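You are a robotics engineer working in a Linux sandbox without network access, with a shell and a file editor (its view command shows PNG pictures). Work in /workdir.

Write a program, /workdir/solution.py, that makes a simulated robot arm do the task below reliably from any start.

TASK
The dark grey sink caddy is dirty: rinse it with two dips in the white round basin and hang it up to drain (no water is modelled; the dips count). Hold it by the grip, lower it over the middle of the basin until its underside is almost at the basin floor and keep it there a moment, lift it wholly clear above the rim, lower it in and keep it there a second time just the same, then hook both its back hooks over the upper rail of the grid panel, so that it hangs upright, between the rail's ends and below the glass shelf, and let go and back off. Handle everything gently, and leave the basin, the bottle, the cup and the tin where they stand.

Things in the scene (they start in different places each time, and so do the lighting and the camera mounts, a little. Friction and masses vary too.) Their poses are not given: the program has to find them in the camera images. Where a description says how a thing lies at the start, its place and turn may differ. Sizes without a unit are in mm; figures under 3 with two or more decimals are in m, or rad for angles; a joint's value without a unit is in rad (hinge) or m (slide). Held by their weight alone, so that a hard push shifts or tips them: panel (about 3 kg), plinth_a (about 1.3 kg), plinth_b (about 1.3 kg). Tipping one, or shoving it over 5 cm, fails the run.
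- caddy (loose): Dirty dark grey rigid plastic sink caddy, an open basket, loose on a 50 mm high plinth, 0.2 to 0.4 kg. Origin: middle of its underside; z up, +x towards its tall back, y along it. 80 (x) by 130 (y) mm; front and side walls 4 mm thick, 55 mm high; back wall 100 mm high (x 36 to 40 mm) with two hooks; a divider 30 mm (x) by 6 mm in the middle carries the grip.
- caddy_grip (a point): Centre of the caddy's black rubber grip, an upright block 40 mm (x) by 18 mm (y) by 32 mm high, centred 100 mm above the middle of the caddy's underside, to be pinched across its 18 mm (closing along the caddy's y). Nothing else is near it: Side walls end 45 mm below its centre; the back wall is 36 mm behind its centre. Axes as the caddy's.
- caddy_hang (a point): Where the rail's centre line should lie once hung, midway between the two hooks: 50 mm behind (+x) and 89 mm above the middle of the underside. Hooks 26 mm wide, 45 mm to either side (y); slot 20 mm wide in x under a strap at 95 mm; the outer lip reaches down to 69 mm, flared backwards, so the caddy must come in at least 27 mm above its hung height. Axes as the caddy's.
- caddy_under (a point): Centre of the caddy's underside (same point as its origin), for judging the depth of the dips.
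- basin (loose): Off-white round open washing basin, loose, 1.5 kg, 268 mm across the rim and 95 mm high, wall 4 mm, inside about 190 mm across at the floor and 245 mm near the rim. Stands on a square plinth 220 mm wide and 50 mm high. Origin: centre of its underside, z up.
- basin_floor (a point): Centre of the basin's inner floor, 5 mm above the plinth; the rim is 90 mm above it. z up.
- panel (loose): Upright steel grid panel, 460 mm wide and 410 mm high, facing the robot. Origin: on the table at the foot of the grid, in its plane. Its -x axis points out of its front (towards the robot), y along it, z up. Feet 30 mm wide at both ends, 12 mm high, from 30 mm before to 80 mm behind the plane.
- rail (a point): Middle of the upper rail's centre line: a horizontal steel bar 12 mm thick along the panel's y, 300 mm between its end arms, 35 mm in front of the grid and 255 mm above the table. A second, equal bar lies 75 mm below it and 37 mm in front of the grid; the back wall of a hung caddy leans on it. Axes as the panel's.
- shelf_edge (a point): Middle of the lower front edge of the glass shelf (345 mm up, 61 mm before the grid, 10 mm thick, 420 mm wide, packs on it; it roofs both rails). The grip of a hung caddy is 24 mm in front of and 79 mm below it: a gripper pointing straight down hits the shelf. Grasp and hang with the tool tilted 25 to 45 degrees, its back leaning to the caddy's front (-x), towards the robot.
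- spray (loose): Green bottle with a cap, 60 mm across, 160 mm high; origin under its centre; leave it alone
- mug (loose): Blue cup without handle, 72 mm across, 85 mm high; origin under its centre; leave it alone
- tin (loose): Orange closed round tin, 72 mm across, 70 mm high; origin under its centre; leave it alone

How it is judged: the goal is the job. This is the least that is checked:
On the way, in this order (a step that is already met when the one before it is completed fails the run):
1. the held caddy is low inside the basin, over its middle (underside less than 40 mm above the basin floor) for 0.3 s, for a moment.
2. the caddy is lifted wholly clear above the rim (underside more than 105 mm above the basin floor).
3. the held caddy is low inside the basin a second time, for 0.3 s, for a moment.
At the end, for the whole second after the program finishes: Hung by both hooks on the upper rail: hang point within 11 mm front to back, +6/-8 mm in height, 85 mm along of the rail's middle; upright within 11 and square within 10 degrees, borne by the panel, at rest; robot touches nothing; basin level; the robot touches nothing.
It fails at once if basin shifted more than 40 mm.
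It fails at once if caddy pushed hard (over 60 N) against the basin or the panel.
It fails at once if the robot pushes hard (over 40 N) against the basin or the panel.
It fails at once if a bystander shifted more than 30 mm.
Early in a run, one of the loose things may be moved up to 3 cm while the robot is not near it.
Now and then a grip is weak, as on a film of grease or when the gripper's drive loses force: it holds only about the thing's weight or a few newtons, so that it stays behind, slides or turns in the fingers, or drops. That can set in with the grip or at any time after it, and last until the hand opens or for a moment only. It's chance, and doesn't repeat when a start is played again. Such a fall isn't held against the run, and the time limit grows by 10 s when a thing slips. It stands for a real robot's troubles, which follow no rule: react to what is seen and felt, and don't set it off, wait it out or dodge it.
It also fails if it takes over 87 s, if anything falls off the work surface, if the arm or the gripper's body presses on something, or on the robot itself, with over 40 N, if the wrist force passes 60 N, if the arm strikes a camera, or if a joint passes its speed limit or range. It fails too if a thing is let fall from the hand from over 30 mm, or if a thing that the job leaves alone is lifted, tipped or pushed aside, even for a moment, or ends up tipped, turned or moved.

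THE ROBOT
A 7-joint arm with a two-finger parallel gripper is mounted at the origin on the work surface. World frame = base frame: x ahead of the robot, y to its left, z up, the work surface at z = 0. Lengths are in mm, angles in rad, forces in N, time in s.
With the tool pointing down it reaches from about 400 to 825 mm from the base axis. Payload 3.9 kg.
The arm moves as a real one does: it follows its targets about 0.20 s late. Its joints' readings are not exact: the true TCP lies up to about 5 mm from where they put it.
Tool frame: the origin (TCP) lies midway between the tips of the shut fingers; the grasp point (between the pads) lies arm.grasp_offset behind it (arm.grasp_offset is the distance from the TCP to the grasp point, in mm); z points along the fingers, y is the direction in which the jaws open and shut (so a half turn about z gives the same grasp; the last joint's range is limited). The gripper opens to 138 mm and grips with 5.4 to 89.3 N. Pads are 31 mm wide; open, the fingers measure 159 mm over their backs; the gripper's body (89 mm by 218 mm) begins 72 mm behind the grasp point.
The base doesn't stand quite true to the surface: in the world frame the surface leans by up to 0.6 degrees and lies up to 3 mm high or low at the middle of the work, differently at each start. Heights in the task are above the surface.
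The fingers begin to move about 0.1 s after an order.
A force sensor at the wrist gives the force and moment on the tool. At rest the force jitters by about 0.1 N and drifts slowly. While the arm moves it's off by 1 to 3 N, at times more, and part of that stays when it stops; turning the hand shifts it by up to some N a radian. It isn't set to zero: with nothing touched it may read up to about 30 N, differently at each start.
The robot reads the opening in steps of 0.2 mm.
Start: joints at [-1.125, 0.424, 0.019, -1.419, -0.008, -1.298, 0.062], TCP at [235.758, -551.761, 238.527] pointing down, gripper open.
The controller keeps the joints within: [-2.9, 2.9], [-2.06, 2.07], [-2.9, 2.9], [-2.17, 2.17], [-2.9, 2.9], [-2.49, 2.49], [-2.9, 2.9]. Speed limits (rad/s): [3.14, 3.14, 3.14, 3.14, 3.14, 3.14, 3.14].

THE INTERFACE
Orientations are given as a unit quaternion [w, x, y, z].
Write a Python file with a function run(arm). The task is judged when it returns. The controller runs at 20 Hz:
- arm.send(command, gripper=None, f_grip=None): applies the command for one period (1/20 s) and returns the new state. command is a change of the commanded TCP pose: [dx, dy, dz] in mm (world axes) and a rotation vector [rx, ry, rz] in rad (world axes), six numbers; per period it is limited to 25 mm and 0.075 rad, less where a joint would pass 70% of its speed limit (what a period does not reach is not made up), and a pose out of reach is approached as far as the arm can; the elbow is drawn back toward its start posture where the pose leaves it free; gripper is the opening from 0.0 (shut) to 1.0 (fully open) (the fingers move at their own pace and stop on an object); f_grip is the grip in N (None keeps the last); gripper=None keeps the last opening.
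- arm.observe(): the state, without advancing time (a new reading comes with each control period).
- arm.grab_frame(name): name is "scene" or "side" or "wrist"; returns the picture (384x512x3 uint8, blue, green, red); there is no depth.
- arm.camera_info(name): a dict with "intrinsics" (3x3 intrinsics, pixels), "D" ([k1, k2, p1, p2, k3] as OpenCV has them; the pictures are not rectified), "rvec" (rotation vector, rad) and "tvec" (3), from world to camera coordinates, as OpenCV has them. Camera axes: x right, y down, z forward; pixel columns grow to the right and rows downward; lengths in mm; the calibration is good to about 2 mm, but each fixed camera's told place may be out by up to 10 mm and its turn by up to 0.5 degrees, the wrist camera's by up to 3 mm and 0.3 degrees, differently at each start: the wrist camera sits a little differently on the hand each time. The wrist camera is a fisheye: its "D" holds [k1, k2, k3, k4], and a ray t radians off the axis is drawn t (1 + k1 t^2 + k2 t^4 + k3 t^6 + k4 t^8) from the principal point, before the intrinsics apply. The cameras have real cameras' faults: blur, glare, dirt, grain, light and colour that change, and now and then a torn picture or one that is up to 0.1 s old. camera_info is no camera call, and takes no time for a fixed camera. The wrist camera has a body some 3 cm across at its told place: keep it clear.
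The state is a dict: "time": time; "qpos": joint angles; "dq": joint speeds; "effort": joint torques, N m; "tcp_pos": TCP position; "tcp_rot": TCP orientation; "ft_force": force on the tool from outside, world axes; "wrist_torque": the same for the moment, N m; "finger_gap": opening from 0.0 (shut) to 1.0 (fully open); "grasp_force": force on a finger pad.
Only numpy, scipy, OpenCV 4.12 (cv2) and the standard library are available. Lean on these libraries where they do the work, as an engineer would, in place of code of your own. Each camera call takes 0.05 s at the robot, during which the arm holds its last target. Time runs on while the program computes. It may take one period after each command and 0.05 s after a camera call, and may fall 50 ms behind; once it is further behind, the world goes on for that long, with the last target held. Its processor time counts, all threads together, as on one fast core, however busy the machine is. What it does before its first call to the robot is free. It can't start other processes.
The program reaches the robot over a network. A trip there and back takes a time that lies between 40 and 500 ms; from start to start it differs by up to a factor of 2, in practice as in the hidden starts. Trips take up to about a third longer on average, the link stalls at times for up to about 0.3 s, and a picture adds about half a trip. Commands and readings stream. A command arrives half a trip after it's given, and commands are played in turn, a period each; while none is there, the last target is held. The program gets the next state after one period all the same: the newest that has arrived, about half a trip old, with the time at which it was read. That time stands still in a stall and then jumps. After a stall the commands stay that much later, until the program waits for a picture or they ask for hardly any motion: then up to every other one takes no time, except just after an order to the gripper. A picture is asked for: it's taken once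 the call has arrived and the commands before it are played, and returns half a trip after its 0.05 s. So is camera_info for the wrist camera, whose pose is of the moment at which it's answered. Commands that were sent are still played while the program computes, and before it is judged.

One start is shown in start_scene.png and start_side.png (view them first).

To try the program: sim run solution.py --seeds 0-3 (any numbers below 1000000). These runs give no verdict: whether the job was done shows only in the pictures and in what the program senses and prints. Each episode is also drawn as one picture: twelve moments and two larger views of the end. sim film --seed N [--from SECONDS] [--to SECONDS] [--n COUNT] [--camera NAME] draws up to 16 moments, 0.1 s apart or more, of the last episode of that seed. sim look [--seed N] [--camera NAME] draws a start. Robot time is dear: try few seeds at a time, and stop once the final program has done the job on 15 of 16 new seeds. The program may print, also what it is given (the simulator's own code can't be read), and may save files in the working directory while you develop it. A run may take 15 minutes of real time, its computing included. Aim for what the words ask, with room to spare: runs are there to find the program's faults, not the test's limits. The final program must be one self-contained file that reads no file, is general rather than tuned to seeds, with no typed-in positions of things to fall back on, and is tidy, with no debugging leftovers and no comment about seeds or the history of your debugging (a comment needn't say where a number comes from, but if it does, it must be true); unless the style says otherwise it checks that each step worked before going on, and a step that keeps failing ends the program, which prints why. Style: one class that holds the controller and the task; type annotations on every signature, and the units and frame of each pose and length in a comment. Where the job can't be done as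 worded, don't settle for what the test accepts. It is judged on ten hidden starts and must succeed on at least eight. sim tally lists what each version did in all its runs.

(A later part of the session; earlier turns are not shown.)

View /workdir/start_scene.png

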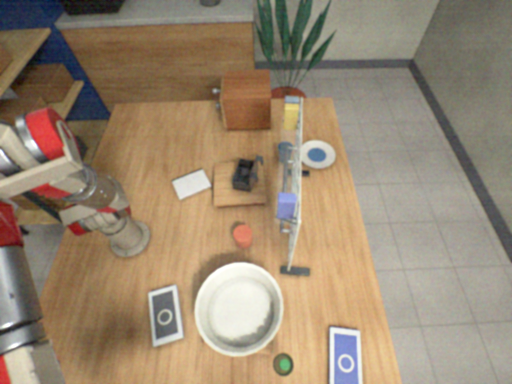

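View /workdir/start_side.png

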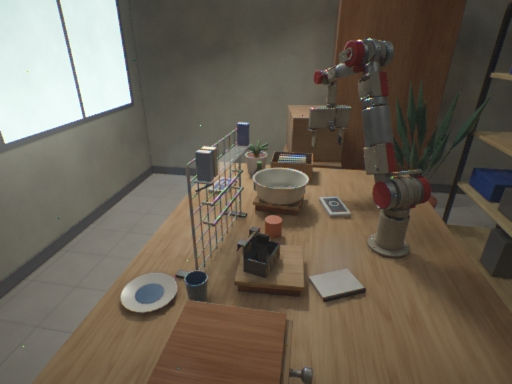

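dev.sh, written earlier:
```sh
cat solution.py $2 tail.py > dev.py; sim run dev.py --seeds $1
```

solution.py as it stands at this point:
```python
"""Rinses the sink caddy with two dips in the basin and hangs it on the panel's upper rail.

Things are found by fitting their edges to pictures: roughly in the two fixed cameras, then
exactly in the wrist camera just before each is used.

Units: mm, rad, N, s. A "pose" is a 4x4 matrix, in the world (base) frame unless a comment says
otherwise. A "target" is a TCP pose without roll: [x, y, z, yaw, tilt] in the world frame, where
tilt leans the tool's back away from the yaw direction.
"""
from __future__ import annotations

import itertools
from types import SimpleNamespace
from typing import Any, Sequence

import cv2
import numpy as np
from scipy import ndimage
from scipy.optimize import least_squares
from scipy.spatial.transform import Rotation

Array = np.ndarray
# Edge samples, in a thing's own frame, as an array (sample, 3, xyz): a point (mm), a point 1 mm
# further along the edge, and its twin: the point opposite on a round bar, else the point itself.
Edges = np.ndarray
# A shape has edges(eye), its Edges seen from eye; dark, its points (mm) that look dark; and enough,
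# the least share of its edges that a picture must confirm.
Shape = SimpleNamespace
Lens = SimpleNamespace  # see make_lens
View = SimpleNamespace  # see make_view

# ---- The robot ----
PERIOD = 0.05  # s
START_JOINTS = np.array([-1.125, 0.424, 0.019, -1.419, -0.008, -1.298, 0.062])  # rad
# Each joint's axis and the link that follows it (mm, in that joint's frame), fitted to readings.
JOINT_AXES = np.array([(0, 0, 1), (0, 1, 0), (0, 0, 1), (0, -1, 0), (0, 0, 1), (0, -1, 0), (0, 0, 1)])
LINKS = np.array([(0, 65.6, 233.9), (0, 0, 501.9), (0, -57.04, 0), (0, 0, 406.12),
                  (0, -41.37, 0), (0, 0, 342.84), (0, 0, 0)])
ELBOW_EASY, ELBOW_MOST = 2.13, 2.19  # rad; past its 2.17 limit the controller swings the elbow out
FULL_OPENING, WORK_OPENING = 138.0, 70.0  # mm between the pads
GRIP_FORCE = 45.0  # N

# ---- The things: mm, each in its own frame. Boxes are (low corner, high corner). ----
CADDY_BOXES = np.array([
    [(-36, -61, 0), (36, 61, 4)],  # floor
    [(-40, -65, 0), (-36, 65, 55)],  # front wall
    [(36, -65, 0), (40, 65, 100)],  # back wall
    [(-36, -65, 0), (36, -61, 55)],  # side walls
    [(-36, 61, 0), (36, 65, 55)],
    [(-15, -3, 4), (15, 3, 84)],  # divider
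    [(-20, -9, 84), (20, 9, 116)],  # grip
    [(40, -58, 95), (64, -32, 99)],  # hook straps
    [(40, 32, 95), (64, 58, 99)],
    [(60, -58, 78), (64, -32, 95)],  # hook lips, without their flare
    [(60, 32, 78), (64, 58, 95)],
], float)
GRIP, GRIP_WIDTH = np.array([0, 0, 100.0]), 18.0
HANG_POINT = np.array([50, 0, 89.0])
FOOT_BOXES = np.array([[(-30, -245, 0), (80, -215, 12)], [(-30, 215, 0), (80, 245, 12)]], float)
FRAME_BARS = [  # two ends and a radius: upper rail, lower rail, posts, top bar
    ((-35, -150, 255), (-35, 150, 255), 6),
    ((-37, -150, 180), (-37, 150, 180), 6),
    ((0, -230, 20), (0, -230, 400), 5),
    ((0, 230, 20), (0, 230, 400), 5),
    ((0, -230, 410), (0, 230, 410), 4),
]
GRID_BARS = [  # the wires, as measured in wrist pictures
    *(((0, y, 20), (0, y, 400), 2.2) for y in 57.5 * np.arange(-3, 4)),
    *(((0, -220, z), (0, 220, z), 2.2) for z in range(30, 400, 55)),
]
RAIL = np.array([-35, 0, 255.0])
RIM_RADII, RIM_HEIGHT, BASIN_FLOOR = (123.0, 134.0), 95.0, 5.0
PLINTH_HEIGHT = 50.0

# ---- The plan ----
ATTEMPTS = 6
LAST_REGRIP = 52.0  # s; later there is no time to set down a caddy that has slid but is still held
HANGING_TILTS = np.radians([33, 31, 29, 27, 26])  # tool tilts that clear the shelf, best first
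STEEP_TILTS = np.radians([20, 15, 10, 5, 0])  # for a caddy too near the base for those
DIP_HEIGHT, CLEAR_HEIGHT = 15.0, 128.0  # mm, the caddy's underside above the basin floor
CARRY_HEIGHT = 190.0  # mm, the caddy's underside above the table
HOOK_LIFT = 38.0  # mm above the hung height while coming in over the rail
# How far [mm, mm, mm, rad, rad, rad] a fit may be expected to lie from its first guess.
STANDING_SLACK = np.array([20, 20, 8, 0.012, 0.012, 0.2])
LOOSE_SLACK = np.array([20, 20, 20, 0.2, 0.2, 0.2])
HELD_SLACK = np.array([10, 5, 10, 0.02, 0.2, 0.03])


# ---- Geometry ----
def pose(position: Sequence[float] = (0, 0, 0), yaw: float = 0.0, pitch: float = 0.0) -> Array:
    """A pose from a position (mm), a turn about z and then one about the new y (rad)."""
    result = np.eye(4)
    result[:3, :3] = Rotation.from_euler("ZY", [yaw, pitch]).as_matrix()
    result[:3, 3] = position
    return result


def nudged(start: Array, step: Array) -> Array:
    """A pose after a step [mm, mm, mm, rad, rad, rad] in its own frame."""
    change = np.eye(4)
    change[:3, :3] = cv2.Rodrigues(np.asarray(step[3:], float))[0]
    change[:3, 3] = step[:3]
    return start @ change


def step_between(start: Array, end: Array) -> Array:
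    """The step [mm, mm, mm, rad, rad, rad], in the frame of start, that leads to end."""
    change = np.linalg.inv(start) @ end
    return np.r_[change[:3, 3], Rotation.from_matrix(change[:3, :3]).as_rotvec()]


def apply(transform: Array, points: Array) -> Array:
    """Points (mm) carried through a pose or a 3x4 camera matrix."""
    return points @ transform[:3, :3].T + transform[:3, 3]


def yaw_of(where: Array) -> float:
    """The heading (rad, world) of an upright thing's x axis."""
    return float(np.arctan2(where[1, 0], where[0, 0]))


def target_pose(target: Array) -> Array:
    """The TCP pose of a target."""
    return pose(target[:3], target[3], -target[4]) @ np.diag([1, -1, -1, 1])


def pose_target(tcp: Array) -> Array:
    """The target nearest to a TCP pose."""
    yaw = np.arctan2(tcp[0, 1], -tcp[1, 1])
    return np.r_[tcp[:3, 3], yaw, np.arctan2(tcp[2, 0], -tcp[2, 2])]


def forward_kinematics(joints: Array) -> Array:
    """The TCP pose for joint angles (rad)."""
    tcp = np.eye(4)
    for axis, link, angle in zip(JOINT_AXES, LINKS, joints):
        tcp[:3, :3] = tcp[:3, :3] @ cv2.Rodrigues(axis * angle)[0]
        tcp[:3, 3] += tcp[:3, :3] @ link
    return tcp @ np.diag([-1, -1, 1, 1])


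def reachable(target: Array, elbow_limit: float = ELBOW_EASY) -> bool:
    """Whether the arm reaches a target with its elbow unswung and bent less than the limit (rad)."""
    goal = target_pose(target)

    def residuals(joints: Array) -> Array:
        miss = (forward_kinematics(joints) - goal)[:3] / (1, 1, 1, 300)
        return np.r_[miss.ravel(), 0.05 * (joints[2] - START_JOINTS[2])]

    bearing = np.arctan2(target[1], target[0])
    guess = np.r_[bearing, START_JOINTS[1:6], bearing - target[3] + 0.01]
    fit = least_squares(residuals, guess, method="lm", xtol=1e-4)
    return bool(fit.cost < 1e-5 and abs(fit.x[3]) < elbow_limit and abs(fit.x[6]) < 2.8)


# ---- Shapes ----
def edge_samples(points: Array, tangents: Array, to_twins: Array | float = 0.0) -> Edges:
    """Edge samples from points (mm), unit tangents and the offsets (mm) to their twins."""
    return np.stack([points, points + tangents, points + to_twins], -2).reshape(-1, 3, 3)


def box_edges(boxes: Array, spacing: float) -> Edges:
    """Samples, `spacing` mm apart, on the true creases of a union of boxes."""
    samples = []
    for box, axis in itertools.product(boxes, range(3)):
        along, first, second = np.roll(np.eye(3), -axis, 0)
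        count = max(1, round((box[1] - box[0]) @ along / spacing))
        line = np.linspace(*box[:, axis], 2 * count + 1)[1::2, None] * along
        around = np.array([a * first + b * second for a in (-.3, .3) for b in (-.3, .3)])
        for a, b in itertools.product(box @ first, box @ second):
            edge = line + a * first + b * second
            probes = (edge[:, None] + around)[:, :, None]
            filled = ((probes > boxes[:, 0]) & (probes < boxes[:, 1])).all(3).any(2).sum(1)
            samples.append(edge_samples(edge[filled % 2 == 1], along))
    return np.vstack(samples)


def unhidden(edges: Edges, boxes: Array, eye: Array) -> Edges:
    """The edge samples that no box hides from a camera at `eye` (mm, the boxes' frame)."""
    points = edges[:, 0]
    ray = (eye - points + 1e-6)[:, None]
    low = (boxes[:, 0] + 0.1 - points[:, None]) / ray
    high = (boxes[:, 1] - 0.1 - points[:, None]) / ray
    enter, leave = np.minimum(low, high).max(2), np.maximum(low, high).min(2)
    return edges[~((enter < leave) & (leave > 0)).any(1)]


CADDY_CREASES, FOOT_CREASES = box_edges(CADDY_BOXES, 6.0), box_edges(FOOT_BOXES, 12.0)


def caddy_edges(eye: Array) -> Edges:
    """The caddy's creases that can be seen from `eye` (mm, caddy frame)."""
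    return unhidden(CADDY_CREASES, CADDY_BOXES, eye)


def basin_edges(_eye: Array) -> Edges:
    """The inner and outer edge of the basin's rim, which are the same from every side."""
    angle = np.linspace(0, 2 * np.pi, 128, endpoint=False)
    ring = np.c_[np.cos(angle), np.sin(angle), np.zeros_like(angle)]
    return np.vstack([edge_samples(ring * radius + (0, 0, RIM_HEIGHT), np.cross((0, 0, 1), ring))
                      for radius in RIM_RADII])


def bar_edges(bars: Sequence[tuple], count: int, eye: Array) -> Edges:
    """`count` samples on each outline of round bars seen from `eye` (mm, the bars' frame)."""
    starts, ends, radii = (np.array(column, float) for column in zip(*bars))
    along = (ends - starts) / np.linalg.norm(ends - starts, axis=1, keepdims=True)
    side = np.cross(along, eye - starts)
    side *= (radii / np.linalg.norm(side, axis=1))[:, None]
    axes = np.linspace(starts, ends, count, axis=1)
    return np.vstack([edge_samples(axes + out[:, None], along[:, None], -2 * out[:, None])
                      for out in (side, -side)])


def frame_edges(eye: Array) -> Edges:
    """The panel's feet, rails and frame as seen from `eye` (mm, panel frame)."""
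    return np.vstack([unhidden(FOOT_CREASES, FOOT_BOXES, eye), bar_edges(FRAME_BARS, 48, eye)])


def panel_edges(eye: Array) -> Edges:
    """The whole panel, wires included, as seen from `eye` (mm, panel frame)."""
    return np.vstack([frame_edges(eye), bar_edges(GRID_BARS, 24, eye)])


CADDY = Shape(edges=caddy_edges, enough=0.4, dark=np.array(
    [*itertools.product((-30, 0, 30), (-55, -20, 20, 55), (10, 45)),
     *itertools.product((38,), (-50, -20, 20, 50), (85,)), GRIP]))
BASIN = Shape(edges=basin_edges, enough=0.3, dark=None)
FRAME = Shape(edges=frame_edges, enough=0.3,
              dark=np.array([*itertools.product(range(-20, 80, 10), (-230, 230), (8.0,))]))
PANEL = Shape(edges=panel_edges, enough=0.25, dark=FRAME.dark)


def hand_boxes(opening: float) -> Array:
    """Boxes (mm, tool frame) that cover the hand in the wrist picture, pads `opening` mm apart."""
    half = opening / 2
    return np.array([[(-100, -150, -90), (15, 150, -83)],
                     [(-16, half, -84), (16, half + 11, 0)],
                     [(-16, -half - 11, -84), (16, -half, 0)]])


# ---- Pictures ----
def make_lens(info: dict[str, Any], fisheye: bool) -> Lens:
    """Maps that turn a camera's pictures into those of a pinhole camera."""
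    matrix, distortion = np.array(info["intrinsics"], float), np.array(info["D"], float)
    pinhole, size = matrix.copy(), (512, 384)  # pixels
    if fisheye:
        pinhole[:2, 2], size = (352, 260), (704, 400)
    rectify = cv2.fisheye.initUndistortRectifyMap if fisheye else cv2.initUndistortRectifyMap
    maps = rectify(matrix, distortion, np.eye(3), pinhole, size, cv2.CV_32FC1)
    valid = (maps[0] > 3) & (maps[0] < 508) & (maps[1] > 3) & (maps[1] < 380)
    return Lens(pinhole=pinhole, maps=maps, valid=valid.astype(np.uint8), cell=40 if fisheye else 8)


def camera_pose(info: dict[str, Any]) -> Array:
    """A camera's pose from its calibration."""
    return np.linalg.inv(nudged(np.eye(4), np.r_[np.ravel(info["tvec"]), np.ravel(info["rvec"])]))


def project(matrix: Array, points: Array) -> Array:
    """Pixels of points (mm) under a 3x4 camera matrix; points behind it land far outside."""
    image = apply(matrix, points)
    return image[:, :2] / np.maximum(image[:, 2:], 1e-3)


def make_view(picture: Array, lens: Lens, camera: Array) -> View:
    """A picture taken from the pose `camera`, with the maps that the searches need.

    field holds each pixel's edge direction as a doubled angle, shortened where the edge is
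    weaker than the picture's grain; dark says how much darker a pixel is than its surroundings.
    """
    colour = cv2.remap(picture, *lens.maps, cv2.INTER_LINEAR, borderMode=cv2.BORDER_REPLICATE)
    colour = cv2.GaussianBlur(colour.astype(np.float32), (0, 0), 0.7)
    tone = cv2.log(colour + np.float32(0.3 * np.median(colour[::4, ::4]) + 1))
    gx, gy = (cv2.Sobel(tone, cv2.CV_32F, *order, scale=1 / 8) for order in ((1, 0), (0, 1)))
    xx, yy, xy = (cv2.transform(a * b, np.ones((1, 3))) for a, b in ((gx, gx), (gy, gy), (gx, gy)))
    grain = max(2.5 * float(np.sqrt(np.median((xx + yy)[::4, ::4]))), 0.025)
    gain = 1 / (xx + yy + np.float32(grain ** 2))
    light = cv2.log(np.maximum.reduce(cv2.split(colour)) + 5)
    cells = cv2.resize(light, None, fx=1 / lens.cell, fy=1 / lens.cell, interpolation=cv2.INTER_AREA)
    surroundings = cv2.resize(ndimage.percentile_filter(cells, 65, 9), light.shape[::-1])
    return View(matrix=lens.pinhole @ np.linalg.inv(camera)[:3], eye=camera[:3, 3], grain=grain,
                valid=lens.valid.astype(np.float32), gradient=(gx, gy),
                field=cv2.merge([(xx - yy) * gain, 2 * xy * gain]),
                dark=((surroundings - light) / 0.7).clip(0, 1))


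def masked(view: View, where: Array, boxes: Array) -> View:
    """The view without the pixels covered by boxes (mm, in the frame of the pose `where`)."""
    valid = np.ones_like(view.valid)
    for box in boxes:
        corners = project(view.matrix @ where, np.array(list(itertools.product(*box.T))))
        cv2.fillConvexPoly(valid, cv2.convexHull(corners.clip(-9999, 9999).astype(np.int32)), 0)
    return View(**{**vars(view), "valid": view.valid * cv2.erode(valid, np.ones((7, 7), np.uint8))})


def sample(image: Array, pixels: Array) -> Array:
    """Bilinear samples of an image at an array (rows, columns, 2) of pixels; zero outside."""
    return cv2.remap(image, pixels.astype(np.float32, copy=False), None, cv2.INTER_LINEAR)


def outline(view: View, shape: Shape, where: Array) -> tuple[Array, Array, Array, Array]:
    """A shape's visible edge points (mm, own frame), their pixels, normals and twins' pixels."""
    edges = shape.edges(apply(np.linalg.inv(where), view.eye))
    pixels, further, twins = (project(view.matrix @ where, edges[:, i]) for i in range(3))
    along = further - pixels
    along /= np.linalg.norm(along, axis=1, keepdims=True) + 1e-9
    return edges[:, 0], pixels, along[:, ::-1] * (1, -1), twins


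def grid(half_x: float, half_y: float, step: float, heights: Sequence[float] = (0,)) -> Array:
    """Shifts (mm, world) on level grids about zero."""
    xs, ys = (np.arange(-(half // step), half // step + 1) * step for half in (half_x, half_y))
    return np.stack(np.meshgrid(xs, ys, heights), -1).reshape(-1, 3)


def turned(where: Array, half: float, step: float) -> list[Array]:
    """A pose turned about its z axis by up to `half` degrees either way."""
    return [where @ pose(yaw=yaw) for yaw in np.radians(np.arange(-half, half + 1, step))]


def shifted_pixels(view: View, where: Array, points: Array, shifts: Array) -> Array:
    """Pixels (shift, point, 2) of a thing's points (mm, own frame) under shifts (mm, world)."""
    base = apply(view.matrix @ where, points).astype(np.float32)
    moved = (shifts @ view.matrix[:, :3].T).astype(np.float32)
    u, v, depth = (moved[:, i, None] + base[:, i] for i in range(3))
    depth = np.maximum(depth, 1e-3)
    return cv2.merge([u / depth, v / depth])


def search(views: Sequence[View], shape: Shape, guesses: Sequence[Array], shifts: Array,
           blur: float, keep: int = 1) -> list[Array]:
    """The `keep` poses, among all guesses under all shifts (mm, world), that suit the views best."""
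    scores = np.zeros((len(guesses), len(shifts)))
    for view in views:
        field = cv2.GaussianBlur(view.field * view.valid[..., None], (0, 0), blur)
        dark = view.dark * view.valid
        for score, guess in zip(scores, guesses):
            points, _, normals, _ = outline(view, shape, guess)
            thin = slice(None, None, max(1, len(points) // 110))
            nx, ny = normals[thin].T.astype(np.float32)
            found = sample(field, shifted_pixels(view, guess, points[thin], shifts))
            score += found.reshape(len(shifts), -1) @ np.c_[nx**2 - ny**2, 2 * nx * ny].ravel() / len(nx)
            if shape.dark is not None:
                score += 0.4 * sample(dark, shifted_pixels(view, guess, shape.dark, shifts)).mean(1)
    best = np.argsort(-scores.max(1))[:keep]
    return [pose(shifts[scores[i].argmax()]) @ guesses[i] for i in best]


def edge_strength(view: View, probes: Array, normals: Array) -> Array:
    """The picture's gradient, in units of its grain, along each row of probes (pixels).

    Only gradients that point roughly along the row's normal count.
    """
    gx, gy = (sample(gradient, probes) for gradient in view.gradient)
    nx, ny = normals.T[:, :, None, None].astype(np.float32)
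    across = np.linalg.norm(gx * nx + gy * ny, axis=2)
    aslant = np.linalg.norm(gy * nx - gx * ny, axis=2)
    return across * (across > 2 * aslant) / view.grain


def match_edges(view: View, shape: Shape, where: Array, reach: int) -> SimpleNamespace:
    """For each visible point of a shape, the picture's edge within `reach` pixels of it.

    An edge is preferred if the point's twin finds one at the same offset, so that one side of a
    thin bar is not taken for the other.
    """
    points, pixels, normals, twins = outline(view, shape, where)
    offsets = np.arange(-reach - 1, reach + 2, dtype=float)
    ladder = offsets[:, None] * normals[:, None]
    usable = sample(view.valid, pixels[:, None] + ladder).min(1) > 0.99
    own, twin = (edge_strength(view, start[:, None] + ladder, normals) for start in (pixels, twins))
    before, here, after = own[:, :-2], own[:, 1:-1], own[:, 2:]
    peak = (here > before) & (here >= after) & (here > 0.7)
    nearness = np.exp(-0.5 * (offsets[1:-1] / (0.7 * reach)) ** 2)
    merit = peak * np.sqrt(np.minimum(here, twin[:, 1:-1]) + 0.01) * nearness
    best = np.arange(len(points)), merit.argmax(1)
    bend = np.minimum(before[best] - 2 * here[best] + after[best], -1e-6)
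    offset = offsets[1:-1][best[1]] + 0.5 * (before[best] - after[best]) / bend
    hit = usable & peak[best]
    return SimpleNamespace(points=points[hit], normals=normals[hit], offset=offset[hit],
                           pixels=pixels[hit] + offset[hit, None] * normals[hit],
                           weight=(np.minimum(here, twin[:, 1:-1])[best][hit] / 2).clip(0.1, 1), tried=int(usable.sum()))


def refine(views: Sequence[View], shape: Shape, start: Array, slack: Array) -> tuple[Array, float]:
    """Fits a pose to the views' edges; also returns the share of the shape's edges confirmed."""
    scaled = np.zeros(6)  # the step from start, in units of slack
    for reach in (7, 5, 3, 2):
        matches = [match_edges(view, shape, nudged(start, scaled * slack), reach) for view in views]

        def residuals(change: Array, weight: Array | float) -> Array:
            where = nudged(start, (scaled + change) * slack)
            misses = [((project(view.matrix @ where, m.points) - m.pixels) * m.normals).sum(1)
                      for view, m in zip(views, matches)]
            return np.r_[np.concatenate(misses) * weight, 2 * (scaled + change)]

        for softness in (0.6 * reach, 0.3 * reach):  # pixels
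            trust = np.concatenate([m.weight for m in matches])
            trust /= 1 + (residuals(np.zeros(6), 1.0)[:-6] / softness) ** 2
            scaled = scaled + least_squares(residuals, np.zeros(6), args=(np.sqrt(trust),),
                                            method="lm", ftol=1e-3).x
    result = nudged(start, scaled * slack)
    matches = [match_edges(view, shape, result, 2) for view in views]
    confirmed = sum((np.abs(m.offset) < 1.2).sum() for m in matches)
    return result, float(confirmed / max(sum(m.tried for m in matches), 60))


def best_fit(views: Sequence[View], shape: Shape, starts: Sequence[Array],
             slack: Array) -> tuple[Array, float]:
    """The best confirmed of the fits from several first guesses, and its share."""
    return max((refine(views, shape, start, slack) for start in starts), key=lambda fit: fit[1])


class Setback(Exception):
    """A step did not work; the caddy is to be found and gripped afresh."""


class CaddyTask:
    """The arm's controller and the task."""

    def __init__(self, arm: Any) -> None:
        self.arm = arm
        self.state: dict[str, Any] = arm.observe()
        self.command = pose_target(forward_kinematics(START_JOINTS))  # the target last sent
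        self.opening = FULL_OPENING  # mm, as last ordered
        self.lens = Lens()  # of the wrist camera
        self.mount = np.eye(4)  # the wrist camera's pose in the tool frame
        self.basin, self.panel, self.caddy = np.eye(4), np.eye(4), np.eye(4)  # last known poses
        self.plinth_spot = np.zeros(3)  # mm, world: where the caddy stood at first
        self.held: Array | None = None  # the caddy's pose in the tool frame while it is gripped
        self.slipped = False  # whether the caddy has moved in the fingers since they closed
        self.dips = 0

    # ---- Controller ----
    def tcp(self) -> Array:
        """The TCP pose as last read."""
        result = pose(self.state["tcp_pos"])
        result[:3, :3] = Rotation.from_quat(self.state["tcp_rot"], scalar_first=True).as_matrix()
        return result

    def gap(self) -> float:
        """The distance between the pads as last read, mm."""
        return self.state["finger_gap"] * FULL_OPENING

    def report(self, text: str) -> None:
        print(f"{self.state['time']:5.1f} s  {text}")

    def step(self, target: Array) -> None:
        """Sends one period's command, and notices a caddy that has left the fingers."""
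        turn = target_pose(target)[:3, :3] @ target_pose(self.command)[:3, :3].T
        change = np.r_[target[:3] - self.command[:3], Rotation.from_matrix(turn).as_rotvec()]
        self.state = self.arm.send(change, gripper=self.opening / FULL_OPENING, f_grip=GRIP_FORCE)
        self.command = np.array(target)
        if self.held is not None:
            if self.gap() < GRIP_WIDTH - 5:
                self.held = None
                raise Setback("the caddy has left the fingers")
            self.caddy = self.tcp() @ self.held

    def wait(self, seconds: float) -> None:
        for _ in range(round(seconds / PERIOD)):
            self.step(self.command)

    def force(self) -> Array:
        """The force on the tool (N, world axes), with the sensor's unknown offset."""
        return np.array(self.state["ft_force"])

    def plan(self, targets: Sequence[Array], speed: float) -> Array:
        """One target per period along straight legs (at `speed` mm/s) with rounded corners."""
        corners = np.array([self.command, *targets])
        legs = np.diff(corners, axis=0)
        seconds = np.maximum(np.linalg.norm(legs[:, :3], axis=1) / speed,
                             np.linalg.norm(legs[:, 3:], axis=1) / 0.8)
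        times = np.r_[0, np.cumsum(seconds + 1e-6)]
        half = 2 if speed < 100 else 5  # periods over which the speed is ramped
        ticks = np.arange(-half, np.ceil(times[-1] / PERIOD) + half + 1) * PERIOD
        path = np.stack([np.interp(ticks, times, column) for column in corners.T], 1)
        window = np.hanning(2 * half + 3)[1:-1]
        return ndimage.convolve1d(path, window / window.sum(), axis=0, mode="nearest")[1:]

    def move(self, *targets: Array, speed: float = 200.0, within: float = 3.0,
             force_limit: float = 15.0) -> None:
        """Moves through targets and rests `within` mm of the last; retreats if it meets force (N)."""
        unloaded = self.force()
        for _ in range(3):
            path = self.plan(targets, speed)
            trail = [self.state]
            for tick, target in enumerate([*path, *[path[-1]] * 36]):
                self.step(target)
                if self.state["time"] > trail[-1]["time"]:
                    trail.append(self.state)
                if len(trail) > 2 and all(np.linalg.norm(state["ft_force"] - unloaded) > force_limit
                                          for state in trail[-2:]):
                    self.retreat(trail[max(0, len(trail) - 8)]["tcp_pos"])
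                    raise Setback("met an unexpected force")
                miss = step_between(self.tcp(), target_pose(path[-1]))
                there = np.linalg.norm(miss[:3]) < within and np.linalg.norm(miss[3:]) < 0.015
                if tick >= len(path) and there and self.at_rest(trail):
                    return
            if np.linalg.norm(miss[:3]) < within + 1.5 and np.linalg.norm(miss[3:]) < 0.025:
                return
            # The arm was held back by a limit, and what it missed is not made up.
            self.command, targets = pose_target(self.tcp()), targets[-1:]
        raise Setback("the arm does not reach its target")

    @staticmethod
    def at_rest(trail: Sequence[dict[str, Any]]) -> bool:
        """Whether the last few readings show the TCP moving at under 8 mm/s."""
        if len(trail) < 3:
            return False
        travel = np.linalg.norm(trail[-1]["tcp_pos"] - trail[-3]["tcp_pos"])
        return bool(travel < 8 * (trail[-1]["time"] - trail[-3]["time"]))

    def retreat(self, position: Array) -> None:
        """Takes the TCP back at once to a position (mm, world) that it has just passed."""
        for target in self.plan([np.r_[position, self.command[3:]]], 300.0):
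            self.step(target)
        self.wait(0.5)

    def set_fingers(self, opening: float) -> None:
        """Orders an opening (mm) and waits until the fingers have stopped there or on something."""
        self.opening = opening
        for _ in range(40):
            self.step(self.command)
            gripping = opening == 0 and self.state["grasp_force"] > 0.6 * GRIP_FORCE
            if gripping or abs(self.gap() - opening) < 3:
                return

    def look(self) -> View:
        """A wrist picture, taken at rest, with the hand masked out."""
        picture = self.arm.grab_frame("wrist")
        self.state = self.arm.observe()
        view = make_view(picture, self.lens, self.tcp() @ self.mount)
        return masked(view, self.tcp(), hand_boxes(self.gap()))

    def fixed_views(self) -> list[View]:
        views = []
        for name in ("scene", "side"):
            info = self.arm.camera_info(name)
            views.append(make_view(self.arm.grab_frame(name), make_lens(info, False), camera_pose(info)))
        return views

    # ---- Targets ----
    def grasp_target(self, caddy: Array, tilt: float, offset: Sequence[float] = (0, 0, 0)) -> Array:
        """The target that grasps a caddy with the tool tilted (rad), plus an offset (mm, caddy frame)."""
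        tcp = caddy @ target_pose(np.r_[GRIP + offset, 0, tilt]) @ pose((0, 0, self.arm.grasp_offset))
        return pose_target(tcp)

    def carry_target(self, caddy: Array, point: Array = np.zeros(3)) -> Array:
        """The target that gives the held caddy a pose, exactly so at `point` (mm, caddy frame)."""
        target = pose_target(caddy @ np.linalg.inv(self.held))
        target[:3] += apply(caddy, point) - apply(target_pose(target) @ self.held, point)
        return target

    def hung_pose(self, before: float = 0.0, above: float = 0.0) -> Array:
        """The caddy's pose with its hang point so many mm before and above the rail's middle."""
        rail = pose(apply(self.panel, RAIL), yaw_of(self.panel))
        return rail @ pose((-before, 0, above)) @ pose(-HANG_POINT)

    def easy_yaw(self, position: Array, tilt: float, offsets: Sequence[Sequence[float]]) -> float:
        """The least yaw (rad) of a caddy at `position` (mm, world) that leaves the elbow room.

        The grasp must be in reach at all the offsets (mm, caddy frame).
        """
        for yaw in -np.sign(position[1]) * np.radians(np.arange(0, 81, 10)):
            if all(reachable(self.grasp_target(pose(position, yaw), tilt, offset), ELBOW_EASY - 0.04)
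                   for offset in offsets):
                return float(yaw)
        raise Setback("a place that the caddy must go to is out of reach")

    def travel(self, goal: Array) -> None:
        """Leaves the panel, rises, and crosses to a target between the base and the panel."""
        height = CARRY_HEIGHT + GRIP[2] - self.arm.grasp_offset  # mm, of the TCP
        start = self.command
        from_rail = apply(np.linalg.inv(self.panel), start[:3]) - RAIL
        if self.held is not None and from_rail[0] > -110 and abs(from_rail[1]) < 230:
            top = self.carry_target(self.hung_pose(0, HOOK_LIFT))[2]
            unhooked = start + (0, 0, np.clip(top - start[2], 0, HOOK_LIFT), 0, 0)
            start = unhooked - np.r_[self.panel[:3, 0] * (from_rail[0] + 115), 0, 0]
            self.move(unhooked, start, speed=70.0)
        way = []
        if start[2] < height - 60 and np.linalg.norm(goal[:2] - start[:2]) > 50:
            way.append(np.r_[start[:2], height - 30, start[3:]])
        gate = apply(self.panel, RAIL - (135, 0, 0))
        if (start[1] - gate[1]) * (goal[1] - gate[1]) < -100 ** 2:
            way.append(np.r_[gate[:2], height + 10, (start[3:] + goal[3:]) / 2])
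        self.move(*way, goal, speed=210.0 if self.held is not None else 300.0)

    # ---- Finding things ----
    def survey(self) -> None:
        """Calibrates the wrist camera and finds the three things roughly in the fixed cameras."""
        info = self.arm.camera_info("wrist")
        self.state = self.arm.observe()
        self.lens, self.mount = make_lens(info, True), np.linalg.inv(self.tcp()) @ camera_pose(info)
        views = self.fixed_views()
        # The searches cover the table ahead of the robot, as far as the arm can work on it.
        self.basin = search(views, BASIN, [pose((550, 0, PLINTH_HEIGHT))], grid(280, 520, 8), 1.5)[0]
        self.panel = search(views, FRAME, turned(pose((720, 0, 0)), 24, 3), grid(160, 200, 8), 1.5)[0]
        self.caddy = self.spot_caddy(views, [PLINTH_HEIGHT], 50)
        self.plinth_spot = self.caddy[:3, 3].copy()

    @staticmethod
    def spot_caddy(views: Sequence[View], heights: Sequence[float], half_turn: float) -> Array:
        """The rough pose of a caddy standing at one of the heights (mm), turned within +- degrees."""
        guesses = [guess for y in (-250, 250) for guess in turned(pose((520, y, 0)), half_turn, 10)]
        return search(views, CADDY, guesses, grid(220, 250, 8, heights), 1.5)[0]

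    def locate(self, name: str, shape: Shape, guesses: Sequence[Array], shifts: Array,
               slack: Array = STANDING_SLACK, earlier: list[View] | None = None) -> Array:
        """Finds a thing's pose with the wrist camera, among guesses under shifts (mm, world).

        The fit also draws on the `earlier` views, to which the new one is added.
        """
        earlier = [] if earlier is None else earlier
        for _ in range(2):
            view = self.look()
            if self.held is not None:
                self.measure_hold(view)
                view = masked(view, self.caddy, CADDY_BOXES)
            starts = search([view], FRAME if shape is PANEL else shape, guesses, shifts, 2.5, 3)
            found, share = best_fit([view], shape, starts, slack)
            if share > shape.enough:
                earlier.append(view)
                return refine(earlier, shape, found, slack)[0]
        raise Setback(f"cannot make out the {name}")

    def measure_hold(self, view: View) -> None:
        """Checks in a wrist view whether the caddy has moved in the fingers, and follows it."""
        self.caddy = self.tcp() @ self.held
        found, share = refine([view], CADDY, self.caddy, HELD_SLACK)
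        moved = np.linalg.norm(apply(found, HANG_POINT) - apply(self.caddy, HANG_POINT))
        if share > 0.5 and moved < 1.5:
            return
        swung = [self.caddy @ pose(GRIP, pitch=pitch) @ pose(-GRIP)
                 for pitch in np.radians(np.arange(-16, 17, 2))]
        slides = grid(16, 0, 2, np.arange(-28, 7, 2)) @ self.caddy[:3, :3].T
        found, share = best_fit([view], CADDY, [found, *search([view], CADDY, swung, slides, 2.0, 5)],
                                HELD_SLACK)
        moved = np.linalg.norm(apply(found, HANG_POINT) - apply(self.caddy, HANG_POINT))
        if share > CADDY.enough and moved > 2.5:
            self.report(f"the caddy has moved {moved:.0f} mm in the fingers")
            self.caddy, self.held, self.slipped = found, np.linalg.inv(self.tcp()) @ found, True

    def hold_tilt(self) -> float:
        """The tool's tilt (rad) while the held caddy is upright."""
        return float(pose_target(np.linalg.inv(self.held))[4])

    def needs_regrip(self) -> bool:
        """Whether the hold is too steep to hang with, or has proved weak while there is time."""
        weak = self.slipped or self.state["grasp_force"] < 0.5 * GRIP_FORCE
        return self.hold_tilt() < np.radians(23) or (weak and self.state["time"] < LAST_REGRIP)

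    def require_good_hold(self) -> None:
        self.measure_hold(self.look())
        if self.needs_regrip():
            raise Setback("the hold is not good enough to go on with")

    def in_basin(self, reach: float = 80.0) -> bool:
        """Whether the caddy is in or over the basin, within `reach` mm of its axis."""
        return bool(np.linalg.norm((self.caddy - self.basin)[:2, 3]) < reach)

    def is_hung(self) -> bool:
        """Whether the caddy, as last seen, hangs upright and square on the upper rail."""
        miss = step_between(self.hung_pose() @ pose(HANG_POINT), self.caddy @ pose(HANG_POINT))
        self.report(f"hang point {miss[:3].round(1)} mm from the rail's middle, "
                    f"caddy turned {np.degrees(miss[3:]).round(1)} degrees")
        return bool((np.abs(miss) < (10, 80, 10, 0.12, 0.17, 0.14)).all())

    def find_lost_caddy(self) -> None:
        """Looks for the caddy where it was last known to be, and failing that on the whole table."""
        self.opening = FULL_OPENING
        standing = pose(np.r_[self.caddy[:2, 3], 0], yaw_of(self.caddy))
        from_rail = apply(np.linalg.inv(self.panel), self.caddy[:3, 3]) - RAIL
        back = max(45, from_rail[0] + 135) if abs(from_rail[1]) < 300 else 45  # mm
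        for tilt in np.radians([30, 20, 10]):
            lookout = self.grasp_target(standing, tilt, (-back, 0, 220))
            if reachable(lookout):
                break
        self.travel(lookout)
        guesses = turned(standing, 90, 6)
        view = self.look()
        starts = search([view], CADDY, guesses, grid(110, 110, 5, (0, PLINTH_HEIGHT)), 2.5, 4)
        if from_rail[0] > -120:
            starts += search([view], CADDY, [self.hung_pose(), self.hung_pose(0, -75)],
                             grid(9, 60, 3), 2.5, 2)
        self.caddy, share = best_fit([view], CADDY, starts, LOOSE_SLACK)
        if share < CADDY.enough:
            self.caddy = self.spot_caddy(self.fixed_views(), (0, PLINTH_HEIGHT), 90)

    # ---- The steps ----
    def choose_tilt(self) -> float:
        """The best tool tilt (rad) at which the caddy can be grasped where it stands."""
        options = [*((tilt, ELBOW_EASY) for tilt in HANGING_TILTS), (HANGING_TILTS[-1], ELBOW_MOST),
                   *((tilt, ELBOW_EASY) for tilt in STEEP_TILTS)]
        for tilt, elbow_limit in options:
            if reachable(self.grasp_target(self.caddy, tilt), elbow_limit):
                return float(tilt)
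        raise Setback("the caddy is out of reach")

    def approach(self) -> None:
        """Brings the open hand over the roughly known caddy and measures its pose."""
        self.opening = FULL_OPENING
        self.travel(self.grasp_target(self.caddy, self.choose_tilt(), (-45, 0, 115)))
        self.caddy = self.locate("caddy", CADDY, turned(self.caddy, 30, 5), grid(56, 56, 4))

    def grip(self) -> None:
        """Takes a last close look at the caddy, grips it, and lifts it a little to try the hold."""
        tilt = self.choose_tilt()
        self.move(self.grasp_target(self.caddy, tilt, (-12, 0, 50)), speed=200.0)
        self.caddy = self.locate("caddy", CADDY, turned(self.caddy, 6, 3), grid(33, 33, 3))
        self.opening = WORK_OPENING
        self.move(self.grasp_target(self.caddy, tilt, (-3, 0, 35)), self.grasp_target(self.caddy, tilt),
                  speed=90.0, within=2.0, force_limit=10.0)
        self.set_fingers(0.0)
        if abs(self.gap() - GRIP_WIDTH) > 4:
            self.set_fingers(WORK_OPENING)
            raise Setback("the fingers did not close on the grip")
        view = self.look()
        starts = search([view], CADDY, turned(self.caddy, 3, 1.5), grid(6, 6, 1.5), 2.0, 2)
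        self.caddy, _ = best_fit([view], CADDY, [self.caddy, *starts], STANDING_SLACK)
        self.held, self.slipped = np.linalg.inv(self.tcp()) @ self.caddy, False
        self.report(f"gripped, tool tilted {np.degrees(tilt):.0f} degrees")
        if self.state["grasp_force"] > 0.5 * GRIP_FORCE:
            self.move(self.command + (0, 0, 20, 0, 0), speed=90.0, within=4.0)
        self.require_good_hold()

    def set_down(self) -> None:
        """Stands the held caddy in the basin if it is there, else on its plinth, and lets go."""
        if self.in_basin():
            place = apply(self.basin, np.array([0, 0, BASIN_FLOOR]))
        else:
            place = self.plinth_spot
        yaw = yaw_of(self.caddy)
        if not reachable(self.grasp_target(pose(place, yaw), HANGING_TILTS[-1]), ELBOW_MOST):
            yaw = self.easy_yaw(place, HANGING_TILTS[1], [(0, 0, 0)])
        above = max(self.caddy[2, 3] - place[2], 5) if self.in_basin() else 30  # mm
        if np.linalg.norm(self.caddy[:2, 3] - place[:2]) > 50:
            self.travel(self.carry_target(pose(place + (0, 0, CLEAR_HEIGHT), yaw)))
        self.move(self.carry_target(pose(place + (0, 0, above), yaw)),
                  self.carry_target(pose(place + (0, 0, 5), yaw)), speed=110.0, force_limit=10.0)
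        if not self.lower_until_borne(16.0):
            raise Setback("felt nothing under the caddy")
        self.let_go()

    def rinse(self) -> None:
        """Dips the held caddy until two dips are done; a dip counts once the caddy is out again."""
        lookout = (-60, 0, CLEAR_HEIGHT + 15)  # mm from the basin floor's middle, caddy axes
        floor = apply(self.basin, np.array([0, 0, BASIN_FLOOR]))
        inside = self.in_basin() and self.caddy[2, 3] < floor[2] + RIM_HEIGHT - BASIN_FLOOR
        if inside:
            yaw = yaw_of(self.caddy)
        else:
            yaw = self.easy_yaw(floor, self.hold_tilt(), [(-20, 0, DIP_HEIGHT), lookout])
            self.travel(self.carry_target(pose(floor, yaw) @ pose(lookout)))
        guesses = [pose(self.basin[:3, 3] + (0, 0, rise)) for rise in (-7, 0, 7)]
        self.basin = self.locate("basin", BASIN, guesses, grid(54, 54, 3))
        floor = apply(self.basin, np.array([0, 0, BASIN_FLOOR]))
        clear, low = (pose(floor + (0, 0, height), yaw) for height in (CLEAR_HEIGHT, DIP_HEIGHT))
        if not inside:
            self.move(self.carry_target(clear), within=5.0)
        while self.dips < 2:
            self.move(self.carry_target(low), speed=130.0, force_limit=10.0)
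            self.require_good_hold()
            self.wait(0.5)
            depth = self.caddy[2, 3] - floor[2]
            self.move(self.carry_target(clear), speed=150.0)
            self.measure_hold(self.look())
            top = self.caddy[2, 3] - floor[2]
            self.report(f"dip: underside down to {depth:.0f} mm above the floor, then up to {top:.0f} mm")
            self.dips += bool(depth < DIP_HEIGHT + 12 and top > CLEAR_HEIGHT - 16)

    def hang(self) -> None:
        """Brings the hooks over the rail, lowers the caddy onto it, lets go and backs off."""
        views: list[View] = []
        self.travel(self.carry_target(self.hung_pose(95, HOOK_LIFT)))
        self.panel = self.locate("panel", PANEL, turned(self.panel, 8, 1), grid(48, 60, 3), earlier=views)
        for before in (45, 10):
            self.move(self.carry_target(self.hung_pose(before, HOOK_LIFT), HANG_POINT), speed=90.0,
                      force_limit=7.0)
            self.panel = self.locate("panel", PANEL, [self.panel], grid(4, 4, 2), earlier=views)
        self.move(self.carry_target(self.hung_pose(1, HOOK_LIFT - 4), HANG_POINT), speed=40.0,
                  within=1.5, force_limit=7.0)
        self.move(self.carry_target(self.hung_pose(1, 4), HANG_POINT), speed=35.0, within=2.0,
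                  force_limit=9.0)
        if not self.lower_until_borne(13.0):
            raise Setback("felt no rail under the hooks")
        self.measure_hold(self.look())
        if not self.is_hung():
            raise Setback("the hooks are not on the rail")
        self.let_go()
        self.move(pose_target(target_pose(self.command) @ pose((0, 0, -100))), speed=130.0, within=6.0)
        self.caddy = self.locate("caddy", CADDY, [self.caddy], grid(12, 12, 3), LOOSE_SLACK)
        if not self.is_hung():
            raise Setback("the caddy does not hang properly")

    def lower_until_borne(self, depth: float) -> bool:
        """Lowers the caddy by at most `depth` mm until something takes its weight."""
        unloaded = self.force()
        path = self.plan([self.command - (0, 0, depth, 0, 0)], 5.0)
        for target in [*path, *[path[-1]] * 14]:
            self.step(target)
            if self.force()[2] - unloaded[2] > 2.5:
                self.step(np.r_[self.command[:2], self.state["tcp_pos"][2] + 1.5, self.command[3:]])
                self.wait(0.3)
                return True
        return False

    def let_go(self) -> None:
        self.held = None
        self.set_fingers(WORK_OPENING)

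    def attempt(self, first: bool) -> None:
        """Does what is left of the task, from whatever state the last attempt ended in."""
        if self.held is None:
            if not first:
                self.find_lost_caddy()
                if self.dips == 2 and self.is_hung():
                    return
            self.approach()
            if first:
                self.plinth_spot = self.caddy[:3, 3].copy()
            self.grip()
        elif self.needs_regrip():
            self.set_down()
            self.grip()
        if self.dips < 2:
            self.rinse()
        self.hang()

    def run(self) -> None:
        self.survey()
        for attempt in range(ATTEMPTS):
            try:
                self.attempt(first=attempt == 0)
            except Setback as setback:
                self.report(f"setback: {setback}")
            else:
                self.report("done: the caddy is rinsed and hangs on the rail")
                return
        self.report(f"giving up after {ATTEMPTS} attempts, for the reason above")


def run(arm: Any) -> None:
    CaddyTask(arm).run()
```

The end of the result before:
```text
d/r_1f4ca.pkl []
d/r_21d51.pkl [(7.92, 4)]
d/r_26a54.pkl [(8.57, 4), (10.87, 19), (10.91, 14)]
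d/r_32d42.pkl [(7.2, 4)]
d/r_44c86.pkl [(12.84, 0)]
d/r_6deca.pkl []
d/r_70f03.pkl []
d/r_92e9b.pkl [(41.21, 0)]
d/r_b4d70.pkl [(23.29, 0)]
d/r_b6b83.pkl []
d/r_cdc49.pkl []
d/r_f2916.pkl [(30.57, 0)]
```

```bash
cd /workdir; python3 - <<'E'
s=open('solution.py').read()
def rp(a,b,n=1):
    global s
    assert s.count(a)==n,(a,s.count(a))
    s=s.replace(a,b)
a=s.index("    def find_lost_caddy(");b=s.index("    def approach(")
s=s[:a]+'''    def look_for_caddy(self, near: Array) -> bool:
        """Looks from above for a caddy that stands or hangs near a point (mm, world)."""
        from_rail = apply(np.linalg.inv(self.panel), near) - RAIL
        standing = pose((near[0], near[1], 0), yaw_of(self.panel))
        back = max(45, from_rail[0] + 135) if abs(from_rail[1]) < 380 else 45  # mm
        lookouts = [self.grasp_target(standing, tilt, (-back, 0, 230)) for tilt in np.radians([25, 15, 5])]
        self.travel(next(filter(reachable, lookouts), lookouts[-1]))
        view = self.look()
        starts = search([view], CADDY, turned(standing, 90, 6), grid(110, 110, 5, (0, PLINTH_HEIGHT)), 2.5, 5)
        if from_rail[0] > -120:
            on_either_rail = [self.hung_pose(), self.hung_pose(0, -75)]
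            starts += search([view], CADDY, on_either_rail, grid(9, 60, 3), 2.5, 2)
        found, share = best_fit([view], CADDY, starts, LOOSE_SLACK)
        if share > CADDY.enough:
            self.caddy = found
        return share > CADDY.enough

    def find_lost_caddy(self) -> None:
        """Looks for the caddy where it was last known to be, then where the fixed cameras see it."""
        self.opening = FULL_OPENING
        if self.look_for_caddy(self.caddy[:3, 3]):
            return
        if not self.look_for_caddy(self.spot_caddy(self.fixed_views(), (0, PLINTH_HEIGHT))[:3, 3]):
            raise DeadEnd("no upright caddy is to be seen; it has probably fallen over")

    # ---- The steps ----
    def choose_tilt(self) -> float:
        """The best tool tilt (rad) at which the caddy can be approached and grasped where it is."""
        options = [*((tilt, ELBOW_EASY) for tilt in HANGING_TILTS), (HANGING_TILTS[-1], ELBOW_MOST),
                   *((tilt, ELBOW_EASY) for tilt in STEEP_TILTS)]
        for tilt, elbow_limit in options:
            grasp, above = (self.grasp_target(self.caddy, tilt, offset) for offset in ((0, 0, 0), LOOKOUT))
            if self.clears_panel(grasp) and self.clears_panel(above) and reachable(grasp, elbow_limit):
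                return float(tilt)
        raise DeadEnd("the hand cannot get at the caddy's grip")

'''+s[b:]
rp("self.choose_tilt(), (-45, 0, 115)))","self.choose_tilt(), LOOKOUT))")
rp("HOOK_LIFT = 38.0","LOOKOUT = (-45, 0, 115)  # mm from the grip, caddy frame: where the open hand stops to look at it\nHOOK_LIFT = 38.0")
rp('''    def spot_caddy(views: Sequence[View], heights: Sequence[float], half_turn: float) -> Array:
        """The rough pose of a caddy standing at one of the heights (mm), turned within +- degrees."""
        guesses = [guess for y in (-250, 250) for guess in turned(pose((520, y, 0)), half_turn, 10)]''','''    def spot_caddy(views: Sequence[View], heights: Sequence[float]) -> Array:
        """The rough pose of a caddy standing anywhere on the table at one of the heights (mm)."""
        guesses = [guess for y in (-250, 250) for guess in turned(pose((520, y, 0)), 48, 12)]''')
rp("[PLINTH_HEIGHT], 50)","[PLINTH_HEIGHT])")
rp('''    def easy_yaw(''','''    def clears_panel(self, target: Array) -> bool:
        """Whether the gripper's body and the camera stay clear of the panel, its rails and its shelf."""
        x, y, z = apply(np.linalg.inv(self.panel) @ target_pose(target), HAND_OUTLINE).T
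        return not ((np.abs(y) < 245) & (z < 460) & (x > np.where(z > 330, -66, -48))).any()

    def easy_yaw(''')
rp("GRIP_FORCE = 45.0  # N\n",'''GRIP_FORCE, FIRMEST_GRIP = 45.0, 85.0  # N; the second once the caddy has slipped
HAND_OUTLINE = np.array([  # mm, tool frame: points round the gripper's body and the camera
    *itertools.product((-45, 45), np.linspace(-109, 109, 5), (-83, -140, -200)),
    *itertools.product((82,), (2, 33), (-164, -194))])
''')
rp('''        self.state = self.arm.send(change, gripper=self.opening / FULL_OPENING, f_grip=GRIP_FORCE)
''','''        self.state = self.arm.send(change, gripper=self.opening / FULL_OPENING,
                                   f_grip=FIRMEST_GRIP if self.slipped else GRIP_FORCE)
''')
rp('''                raise Setback("the caddy has left the fingers")
''','''                raise Setback("the caddy has left the fingers")
''')
rp('''        self.opening = WORK_OPENING
        self.move(self.grasp''','''        self.opening, self.slipped = WORK_OPENING, False
        self.move(self.grasp''')
rp("self.held, self.slipped = np.linalg.inv(self.tcp()) @ self.caddy, False","self.held = np.linalg.inv(self.tcp()) @ self.caddy")
rp('''class Setback(Exception):
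    """A step did not work; the caddy is to be found and gripped afresh."""
''','''class Setback(Exception):
    """A step did not work, and the task is to be taken up again from where things now are."""


class DeadEnd(Exception):
    """The task cannot be carried on."""
''')
rp('raise Setback("a place that','raise DeadEnd("a place that')
rp('''                self.report(f"setback: {setback}")
''','''                self.report(f"setback: {setback}")
            except DeadEnd as dead_end:
                self.report(f"giving up: {dead_end}")
                return
''')
rp("        self.report(f\"hang point","        self.report(f\"hang point")
open('solution.py','w').write(s)
E
echo 'TRIG=lambda t: t.dips==1 and t.caddy[2,3]<80;TICKS=6;OPEN=21' > ia.py
echo 'TRIG=lambda t: t.dips==0 and t.caddy[2,3]>t.plinth_spot[2]+3;TICKS=6;OPEN=21' > ib.py
echo 'TRIG=lambda t: t.dips==0 and abs(t.caddy[1,3])<100;TICKS=1;OPEN=19' > ic.py
sh dev.sh 12 ia.py; sh dev.sh 13 ib.py; sh dev.sh 14 ic.py
```

```text
seed 12: ran (55.88 s, 1.7 s of it while the program computed)
  peaks (forces smoothed over 0.04 s; joint_speed as a share of its limit): {'wrist_N': 8.39, 'joint_speed': 0.51}
  printed:
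     10.5 s  gripped, tool tilted 33 degrees
     23.4 s  dip: underside down to 15 mm above the floor, then up to 128 mm
     24.8 s  INJECT at [ 416. -264.   78.]
     25.5 s  the caddy has moved 13 mm in the fingers
     25.5 s  setback: the hold is not good enough to go on with
     33.8 s  gripped, tool tilted 33 degrees
     39.6 s  dip: underside down to 15 mm above the floor, then up to 127 mm
     51.9 s  hang point [-1.   0.1 -0.4] mm from the rail's middle, caddy turned [ 0.1 -0.1  0.2] degrees
     54.4 s  hang point [-4.1  1.3 -0.8] mm from the rail's middle, caddy turned [ 0.6 -4.9  0.4] degrees
     54.4 s  done: the caddy is rinsed and hangs on the rail
    rec 4e72c
seed 12 drawn, picture: /workdir/pics/film_28_12.png
1 run
seed 13: ran (55.29 s, 1.58 s of it while the program computed)
  peaks (forces smoothed over 0.04 s; joint_speed as a share of its limit): {'wrist_N': 8.15, 'joint_speed': 0.43}
  printed:
      9.7 s  gripped, tool tilted 33 degrees
     10.2 s  INJECT at [486. 306.  56.]
     11.0 s  the caddy has moved 22 mm in the fingers
     11.0 s  setback: the hold is not good enough to go on with
     19.8 s  gripped, tool tilted 33 degrees
     32.8 s  dip: underside down to 15 mm above the floor, then up to 128 mm
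     37.4 s  dip: underside down to 15 mm above the floor, then up to 128 mm
     51.0 s  hang point [-0.2  0.2 -1.3] mm from the rail's middle, caddy turned [ 0.  -0.1  0. ] degrees
     53.8 s  hang point [-4.1  0.2 -0.7] mm from the rail's middle, caddy turned [-0.  -4.4 -0. ] degrees
     53.8 s  done: the caddy is rinsed and hangs on the rail
    rec afd34
seed 13 drawn, picture: /workdir/pics/film_29_13.png
1 run
seed 14: ran (53.63 s, 1.02 s of it while the program computed)
  peaks (forces smoothed over 0.04 s; joint_speed as a share of its limit): {'wrist_N': 12.74, 'joint_speed': 0.42}
  printed:
     11.9 s  gripped, tool tilted 33 degrees
     15.5 s  INJECT at [502. 100. 198.]
     18.7 s  the caddy has moved 15 mm in the fingers
     22.6 s  setback: the hold is not good enough to go on with
     29.2 s  gripped, tool tilted 33 degrees
     29.5 s  setback: the hold is not good enough to go on with
     34.9 s  setback: felt nothing under the caddy
     40.2 s  setback: felt nothing under the caddy
     46.2 s  setback: felt nothing under the caddy
     52.1 s  setback: felt nothing under the caddy
     52.1 s  giving up after 6 attempts, for the reason above
    rec adb48
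seed 14 drawn, picture: /workdir/pics/film_30_14.png
1 run
```

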